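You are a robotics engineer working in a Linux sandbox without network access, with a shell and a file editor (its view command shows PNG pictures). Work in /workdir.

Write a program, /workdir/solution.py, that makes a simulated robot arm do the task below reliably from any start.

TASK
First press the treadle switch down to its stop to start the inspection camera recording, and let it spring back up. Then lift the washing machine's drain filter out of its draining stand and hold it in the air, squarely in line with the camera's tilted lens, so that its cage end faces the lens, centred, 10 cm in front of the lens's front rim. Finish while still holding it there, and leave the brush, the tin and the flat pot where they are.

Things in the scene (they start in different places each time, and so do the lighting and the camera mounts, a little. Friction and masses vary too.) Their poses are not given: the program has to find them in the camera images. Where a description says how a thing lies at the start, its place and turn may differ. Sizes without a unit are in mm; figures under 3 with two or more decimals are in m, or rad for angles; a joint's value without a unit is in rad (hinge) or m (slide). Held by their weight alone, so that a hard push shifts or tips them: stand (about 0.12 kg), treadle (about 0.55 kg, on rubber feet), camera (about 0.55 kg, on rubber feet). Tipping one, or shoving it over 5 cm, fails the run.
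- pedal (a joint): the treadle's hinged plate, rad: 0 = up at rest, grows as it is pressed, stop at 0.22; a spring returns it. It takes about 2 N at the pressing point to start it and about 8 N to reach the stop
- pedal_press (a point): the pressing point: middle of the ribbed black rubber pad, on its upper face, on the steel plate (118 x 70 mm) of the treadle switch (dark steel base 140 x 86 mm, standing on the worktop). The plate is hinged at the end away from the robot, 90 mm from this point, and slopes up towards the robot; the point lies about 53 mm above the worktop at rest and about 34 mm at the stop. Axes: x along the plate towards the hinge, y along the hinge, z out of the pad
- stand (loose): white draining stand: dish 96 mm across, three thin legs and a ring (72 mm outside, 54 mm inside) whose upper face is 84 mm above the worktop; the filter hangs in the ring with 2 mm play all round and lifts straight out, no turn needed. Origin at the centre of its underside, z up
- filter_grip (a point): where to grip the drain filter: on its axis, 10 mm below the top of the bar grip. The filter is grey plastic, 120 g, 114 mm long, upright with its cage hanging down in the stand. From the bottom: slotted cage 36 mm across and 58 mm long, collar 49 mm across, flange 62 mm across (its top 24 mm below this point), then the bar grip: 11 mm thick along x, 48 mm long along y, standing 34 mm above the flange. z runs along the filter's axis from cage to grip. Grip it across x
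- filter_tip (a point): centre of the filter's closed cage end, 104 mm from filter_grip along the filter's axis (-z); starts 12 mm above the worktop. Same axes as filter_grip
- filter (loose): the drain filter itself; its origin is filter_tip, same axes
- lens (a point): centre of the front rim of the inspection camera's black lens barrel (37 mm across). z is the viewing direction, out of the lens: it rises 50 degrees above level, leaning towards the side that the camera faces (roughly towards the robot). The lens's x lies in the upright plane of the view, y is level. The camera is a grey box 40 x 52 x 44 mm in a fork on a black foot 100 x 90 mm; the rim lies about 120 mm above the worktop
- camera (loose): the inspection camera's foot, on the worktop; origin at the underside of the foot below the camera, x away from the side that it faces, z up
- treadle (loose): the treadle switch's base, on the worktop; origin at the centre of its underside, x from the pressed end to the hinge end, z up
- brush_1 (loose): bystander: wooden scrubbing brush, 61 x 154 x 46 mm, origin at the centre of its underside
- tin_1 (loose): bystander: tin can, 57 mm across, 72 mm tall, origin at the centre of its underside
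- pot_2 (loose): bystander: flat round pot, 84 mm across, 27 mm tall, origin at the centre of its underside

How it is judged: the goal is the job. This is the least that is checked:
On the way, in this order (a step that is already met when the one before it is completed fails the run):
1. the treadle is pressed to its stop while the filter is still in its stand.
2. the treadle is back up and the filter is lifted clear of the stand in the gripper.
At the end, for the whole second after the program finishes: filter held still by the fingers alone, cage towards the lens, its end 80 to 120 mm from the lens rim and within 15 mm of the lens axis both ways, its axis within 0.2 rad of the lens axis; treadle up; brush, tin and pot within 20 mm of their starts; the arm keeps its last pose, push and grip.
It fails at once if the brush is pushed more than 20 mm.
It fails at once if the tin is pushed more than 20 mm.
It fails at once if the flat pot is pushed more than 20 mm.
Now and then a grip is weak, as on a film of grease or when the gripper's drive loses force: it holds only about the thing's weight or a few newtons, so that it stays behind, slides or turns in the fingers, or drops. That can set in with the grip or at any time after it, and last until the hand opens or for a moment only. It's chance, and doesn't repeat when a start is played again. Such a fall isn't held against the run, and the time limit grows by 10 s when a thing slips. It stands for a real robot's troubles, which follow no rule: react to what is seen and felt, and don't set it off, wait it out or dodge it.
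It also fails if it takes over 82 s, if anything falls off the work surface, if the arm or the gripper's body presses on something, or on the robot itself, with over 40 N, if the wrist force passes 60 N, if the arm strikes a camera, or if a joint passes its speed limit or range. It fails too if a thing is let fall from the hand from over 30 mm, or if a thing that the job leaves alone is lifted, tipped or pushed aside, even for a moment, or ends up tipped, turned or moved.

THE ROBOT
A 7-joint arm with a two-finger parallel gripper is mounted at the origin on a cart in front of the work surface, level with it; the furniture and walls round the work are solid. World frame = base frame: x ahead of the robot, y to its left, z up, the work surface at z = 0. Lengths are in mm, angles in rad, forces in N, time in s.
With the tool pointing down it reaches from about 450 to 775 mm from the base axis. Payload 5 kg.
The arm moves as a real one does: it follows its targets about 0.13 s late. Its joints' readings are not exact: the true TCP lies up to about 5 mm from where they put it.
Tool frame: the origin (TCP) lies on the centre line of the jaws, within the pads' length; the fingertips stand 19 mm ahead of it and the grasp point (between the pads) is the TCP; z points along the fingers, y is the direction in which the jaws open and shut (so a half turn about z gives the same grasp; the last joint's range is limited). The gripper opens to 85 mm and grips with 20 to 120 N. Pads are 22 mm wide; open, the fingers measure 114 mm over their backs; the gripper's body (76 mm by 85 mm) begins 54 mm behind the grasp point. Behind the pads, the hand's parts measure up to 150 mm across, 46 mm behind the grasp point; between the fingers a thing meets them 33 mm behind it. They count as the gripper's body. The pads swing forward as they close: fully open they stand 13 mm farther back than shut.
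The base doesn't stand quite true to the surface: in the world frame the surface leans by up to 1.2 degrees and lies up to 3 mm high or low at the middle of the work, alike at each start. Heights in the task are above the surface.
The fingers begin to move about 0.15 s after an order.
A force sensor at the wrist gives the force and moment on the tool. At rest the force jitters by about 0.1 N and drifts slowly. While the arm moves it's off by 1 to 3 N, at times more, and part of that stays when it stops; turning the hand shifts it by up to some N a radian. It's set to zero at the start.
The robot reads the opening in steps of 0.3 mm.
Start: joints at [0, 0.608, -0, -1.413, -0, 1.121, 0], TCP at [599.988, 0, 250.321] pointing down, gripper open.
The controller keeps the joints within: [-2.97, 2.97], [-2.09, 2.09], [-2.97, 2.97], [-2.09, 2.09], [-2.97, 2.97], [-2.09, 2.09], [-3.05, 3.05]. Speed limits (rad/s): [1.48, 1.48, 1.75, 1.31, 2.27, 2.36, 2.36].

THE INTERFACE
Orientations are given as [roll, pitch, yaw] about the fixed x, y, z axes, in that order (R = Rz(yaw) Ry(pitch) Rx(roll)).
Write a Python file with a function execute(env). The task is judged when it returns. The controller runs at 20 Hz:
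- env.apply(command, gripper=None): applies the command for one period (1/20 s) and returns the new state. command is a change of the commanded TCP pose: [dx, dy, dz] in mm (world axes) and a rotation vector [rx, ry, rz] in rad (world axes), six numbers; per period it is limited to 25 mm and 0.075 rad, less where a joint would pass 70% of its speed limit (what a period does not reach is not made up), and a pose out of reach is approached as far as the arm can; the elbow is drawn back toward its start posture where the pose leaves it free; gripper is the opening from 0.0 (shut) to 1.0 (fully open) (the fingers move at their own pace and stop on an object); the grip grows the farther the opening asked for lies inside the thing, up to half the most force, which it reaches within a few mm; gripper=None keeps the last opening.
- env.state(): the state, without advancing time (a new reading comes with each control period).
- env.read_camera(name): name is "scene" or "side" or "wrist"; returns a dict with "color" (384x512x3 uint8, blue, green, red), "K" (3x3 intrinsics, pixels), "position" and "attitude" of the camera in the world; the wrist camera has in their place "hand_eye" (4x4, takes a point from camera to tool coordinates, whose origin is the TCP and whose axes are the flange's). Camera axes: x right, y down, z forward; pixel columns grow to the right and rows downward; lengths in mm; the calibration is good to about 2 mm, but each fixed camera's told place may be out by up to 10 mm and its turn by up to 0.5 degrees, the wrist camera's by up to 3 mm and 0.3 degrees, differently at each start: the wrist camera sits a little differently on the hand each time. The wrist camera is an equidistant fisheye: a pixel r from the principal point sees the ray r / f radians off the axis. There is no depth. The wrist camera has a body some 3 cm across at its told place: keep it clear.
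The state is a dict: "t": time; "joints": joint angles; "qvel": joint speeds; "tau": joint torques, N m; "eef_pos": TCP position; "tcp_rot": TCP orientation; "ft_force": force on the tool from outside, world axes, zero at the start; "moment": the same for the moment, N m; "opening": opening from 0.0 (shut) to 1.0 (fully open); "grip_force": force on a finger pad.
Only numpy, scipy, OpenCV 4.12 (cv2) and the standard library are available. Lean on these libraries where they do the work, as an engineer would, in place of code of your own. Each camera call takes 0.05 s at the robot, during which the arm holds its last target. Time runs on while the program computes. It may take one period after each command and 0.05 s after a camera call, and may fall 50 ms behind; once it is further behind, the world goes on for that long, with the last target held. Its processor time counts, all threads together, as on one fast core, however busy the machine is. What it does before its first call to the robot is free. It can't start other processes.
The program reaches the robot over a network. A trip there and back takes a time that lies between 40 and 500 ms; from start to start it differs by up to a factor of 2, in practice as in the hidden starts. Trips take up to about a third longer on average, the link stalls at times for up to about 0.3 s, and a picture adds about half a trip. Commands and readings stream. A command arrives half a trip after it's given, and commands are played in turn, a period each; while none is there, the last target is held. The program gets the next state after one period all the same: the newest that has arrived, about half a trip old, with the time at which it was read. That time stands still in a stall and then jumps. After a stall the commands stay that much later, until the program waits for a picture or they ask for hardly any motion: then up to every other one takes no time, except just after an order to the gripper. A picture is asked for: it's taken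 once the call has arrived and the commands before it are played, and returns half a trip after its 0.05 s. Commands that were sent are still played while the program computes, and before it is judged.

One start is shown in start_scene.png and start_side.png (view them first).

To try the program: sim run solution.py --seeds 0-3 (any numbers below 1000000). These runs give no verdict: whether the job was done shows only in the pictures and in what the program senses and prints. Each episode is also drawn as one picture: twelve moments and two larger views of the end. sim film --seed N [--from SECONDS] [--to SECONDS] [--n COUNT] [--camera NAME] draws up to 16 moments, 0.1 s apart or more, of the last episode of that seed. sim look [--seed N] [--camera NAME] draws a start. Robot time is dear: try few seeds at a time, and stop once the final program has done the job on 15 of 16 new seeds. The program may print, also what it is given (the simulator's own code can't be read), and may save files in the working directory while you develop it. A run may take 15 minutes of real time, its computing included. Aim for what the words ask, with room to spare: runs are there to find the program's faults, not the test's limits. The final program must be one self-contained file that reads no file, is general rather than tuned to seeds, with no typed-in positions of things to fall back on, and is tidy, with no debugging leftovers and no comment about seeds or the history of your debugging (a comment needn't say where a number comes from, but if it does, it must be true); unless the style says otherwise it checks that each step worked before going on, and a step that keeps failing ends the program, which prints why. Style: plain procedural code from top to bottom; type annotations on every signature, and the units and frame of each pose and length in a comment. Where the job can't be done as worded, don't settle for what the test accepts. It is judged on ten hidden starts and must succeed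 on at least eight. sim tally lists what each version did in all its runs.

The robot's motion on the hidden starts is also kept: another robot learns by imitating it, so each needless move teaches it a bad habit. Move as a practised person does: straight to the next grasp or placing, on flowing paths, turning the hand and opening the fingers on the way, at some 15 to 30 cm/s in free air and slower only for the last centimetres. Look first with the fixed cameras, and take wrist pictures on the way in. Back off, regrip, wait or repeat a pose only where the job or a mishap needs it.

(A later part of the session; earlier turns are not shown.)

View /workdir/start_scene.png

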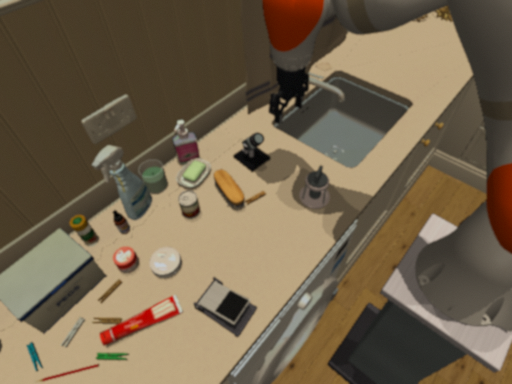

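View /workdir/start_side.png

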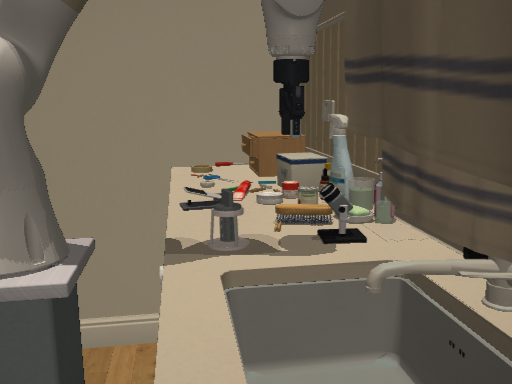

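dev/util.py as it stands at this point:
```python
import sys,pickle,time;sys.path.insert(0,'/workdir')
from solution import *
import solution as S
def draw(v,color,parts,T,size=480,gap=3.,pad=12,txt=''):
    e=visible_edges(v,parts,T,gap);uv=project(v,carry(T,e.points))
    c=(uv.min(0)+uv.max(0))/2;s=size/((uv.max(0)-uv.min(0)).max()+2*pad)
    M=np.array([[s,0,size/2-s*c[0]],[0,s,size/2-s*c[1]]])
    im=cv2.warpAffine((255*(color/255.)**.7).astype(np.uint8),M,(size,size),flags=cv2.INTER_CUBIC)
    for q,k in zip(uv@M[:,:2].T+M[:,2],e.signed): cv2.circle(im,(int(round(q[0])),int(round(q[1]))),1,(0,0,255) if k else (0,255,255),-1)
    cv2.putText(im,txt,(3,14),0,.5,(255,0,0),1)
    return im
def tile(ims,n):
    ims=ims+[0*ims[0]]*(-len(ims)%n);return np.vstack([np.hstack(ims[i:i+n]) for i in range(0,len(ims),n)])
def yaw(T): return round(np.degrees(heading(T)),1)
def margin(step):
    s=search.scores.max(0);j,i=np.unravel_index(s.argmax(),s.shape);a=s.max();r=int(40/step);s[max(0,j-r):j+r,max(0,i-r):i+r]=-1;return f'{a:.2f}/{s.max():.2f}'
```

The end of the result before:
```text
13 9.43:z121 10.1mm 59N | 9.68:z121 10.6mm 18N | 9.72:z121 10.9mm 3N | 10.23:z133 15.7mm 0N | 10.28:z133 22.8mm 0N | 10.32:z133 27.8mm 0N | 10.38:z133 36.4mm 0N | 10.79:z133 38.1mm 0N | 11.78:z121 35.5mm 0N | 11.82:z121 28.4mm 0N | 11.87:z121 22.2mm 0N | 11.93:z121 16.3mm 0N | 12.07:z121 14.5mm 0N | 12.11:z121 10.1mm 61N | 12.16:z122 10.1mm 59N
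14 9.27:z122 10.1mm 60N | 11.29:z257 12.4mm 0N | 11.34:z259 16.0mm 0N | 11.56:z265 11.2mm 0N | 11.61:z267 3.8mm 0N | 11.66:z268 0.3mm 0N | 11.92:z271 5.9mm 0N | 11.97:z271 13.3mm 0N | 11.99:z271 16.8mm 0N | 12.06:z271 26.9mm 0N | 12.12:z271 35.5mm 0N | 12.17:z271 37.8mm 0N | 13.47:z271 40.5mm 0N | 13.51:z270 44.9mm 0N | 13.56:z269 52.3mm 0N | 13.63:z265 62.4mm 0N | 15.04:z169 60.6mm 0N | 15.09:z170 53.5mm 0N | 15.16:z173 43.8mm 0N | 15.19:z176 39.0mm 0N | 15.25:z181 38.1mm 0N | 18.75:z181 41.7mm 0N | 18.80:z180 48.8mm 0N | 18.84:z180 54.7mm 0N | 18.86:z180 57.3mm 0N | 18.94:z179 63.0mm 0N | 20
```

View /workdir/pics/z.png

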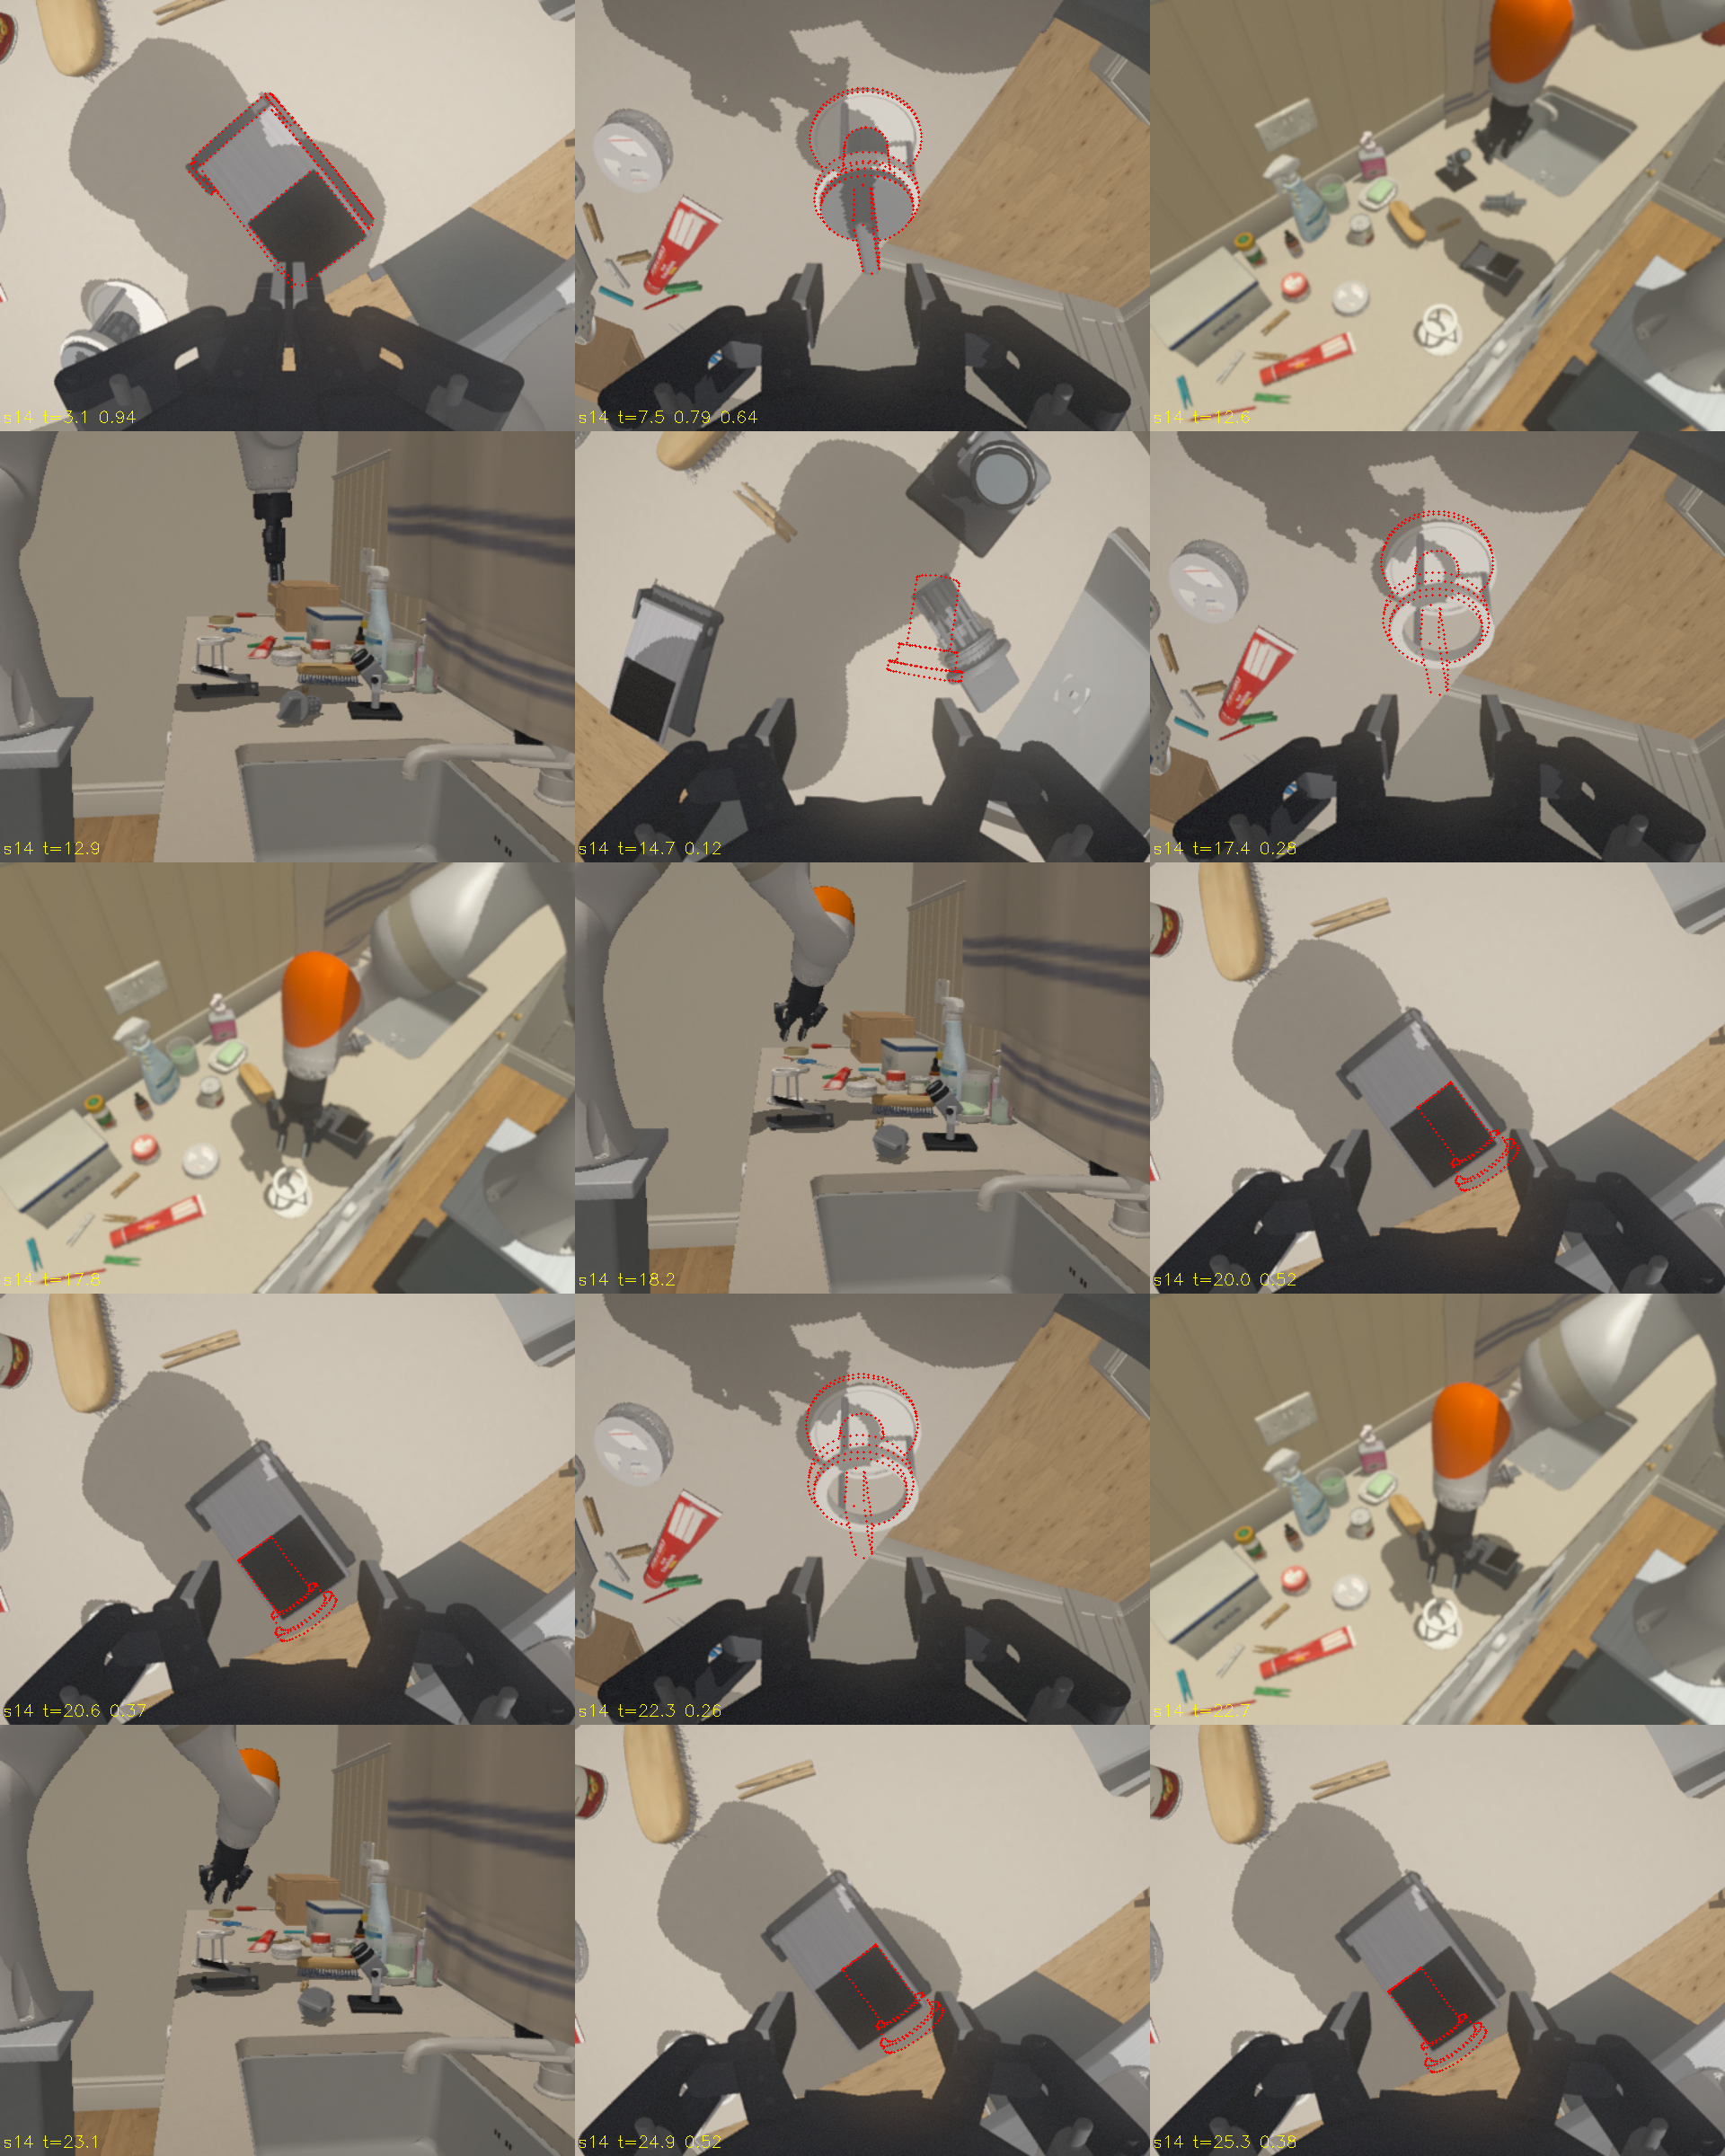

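```bash
cd /workdir; cp data/r14.pkl data/drop14.pkl; cat > dev/t6.py <<'E'
from util import *
np.set_printoptions(suppress=True,precision=2,linewidth=200)
log,shots,fits=pickle.load(open(f'data/drop14.pkl','rb'))
V=[make_view(d,st) for n,d,st,k in shots];turns=spins(np.pi,25)[1:];ims=[]
for i,(n,d,st,k) in enumerate(shots):
    if n=='scene':
        t=time.time();P=search(V[i],LYING_FILTER,WORK_AREA,WORK_SPAN,4,turns,count=5);t=time.time()-t
        print(i,round(t,2),[(p[:2,3].round().tolist(),float(yaw(p)),round(float(two_view_scores(V[i],V[i+1],LYING_FILTER,p,[ORIGIN])[0]),2),round(refine(V[i],LYING_FILTER,p,LEVEL)[1],2)) for p in P])
    if n=='wrist' and i>4:
        c=pose((*st['eef_pos'][:2],0))
        t=time.time();P=search(V[i],LYING_FILTER,c,(140,140),4,turns,count=3);R=[refine(V[i],LYING_FILTER,p,STANDING) for p in P];t=time.time()-t
        print('  w',i,round(t,2),[(p[:3,3].round().tolist(),float(yaw(p)),round(q,2)) for p,q in R])
        if i==7: ims=[draw(V[i],d['color'],LYING_FILTER,p,600,2) for p,q in R]
cv2.imwrite('pics/z.png',tile(ims,3))
E
OPENBLAS_NUM_THREADS=1 python dev/t6.py
```

View /workdir/pics/z.png

```text
0 0.09 [([688.0, 44.0], 180.0, 1.5, 0.51), ([828.0, -224.0], 135.0, 0.96, 0.79), ([412.0, 412.0], 120.0, 1.39, 0.61), ([428.0, 368.0], 135.0, 1.34, 0.47), ([828.0, 480.0], 90.0, 1.08, 0.42)]
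5 0.08 [([680.0, 36.0], 75.0, 1.08, 0.47), ([816.0, -312.0], 150.0, 0.93, 0.49), ([528.0, 8.0], -150.0, 1.19, 0.72), ([420.0, 160.0], 135.0, 1.18, 0.3), ([716.0, 40.0], -15.0, 1.06, 0.49)]
  w 7 0.05 [([589.0, -55.0, 2.0], -116.4, 0.67), ([402.0, 157.0, 0.0], -77.3, 0.35), ([677.0, -10.0, 2.0], -101.0, 0.36)]
  w 8 0.05 [([421.0, 397.0, 5.0], -70.1, 0.36), ([384.0, 421.0, 3.0], 123.5, 0.29), ([367.0, 449.0, -1.0], -70.0, 0.38)]
9 0.07 [([748.0, -252.0], 135.0, 1.03, 0.57), ([828.0, 480.0], 90.0, 1.02, 0.43), ([424.0, 164.0], 150.0, 1.28, 0.39), ([572.0, -60.0], 90.0, 1.21, 0.51), ([724.0, -224.0], 120.0, 0.77, 0.43)]
  w 11 0.05 [([391.0, 187.0, -1.0], -13.4, 0.23), ([472.0, 170.0, -4.0], -89.7, 0.23), ([380.0, 153.0, -1.0], -77.5, 0.35)]
  w 12 0.05 [([389.0, 189.0, -0.0], -14.7, 0.31), ([380.0, 154.0, -0.0], -77.7, 0.29), ([471.0, 170.0, -4.0], -90.0, 0.26)]
  w 13 0.05 [([421.0, 398.0, 6.0], -70.3, 0.35), ([383.0, 424.0, 2.0], 122.8, 0.28), ([462.0, 376.0, -1.0], -44.1, 0.22)]
14 0.07 [([728.0, -236.0], 135.0, 0.87, 0.37), ([424.0, 164.0], 150.0, 1.28, 0.39), ([828.0, 480.0], 90.0, 1.02, 0.43), ([572.0, -60.0], 90.0, 1.21, 0.5), ([756.0, -264.0], 135.0, 0.86, 0.36)]
  w 16 0.05 [([391.0, 187.0, -2.0], -14.8, 0.24), ([477.0, 169.0, -2.0], -83.6, 0.27), ([380.0, 153.0, -1.0], -77.5, 0.33)]
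  w 17 0.05 [([390.0, 188.0, -1.0], -15.0, 0.22), ([380.0, 154.0, -0.0], -77.3, 0.33), ([471.0, 170.0, -4.0], -90.0, 0.24)]
```

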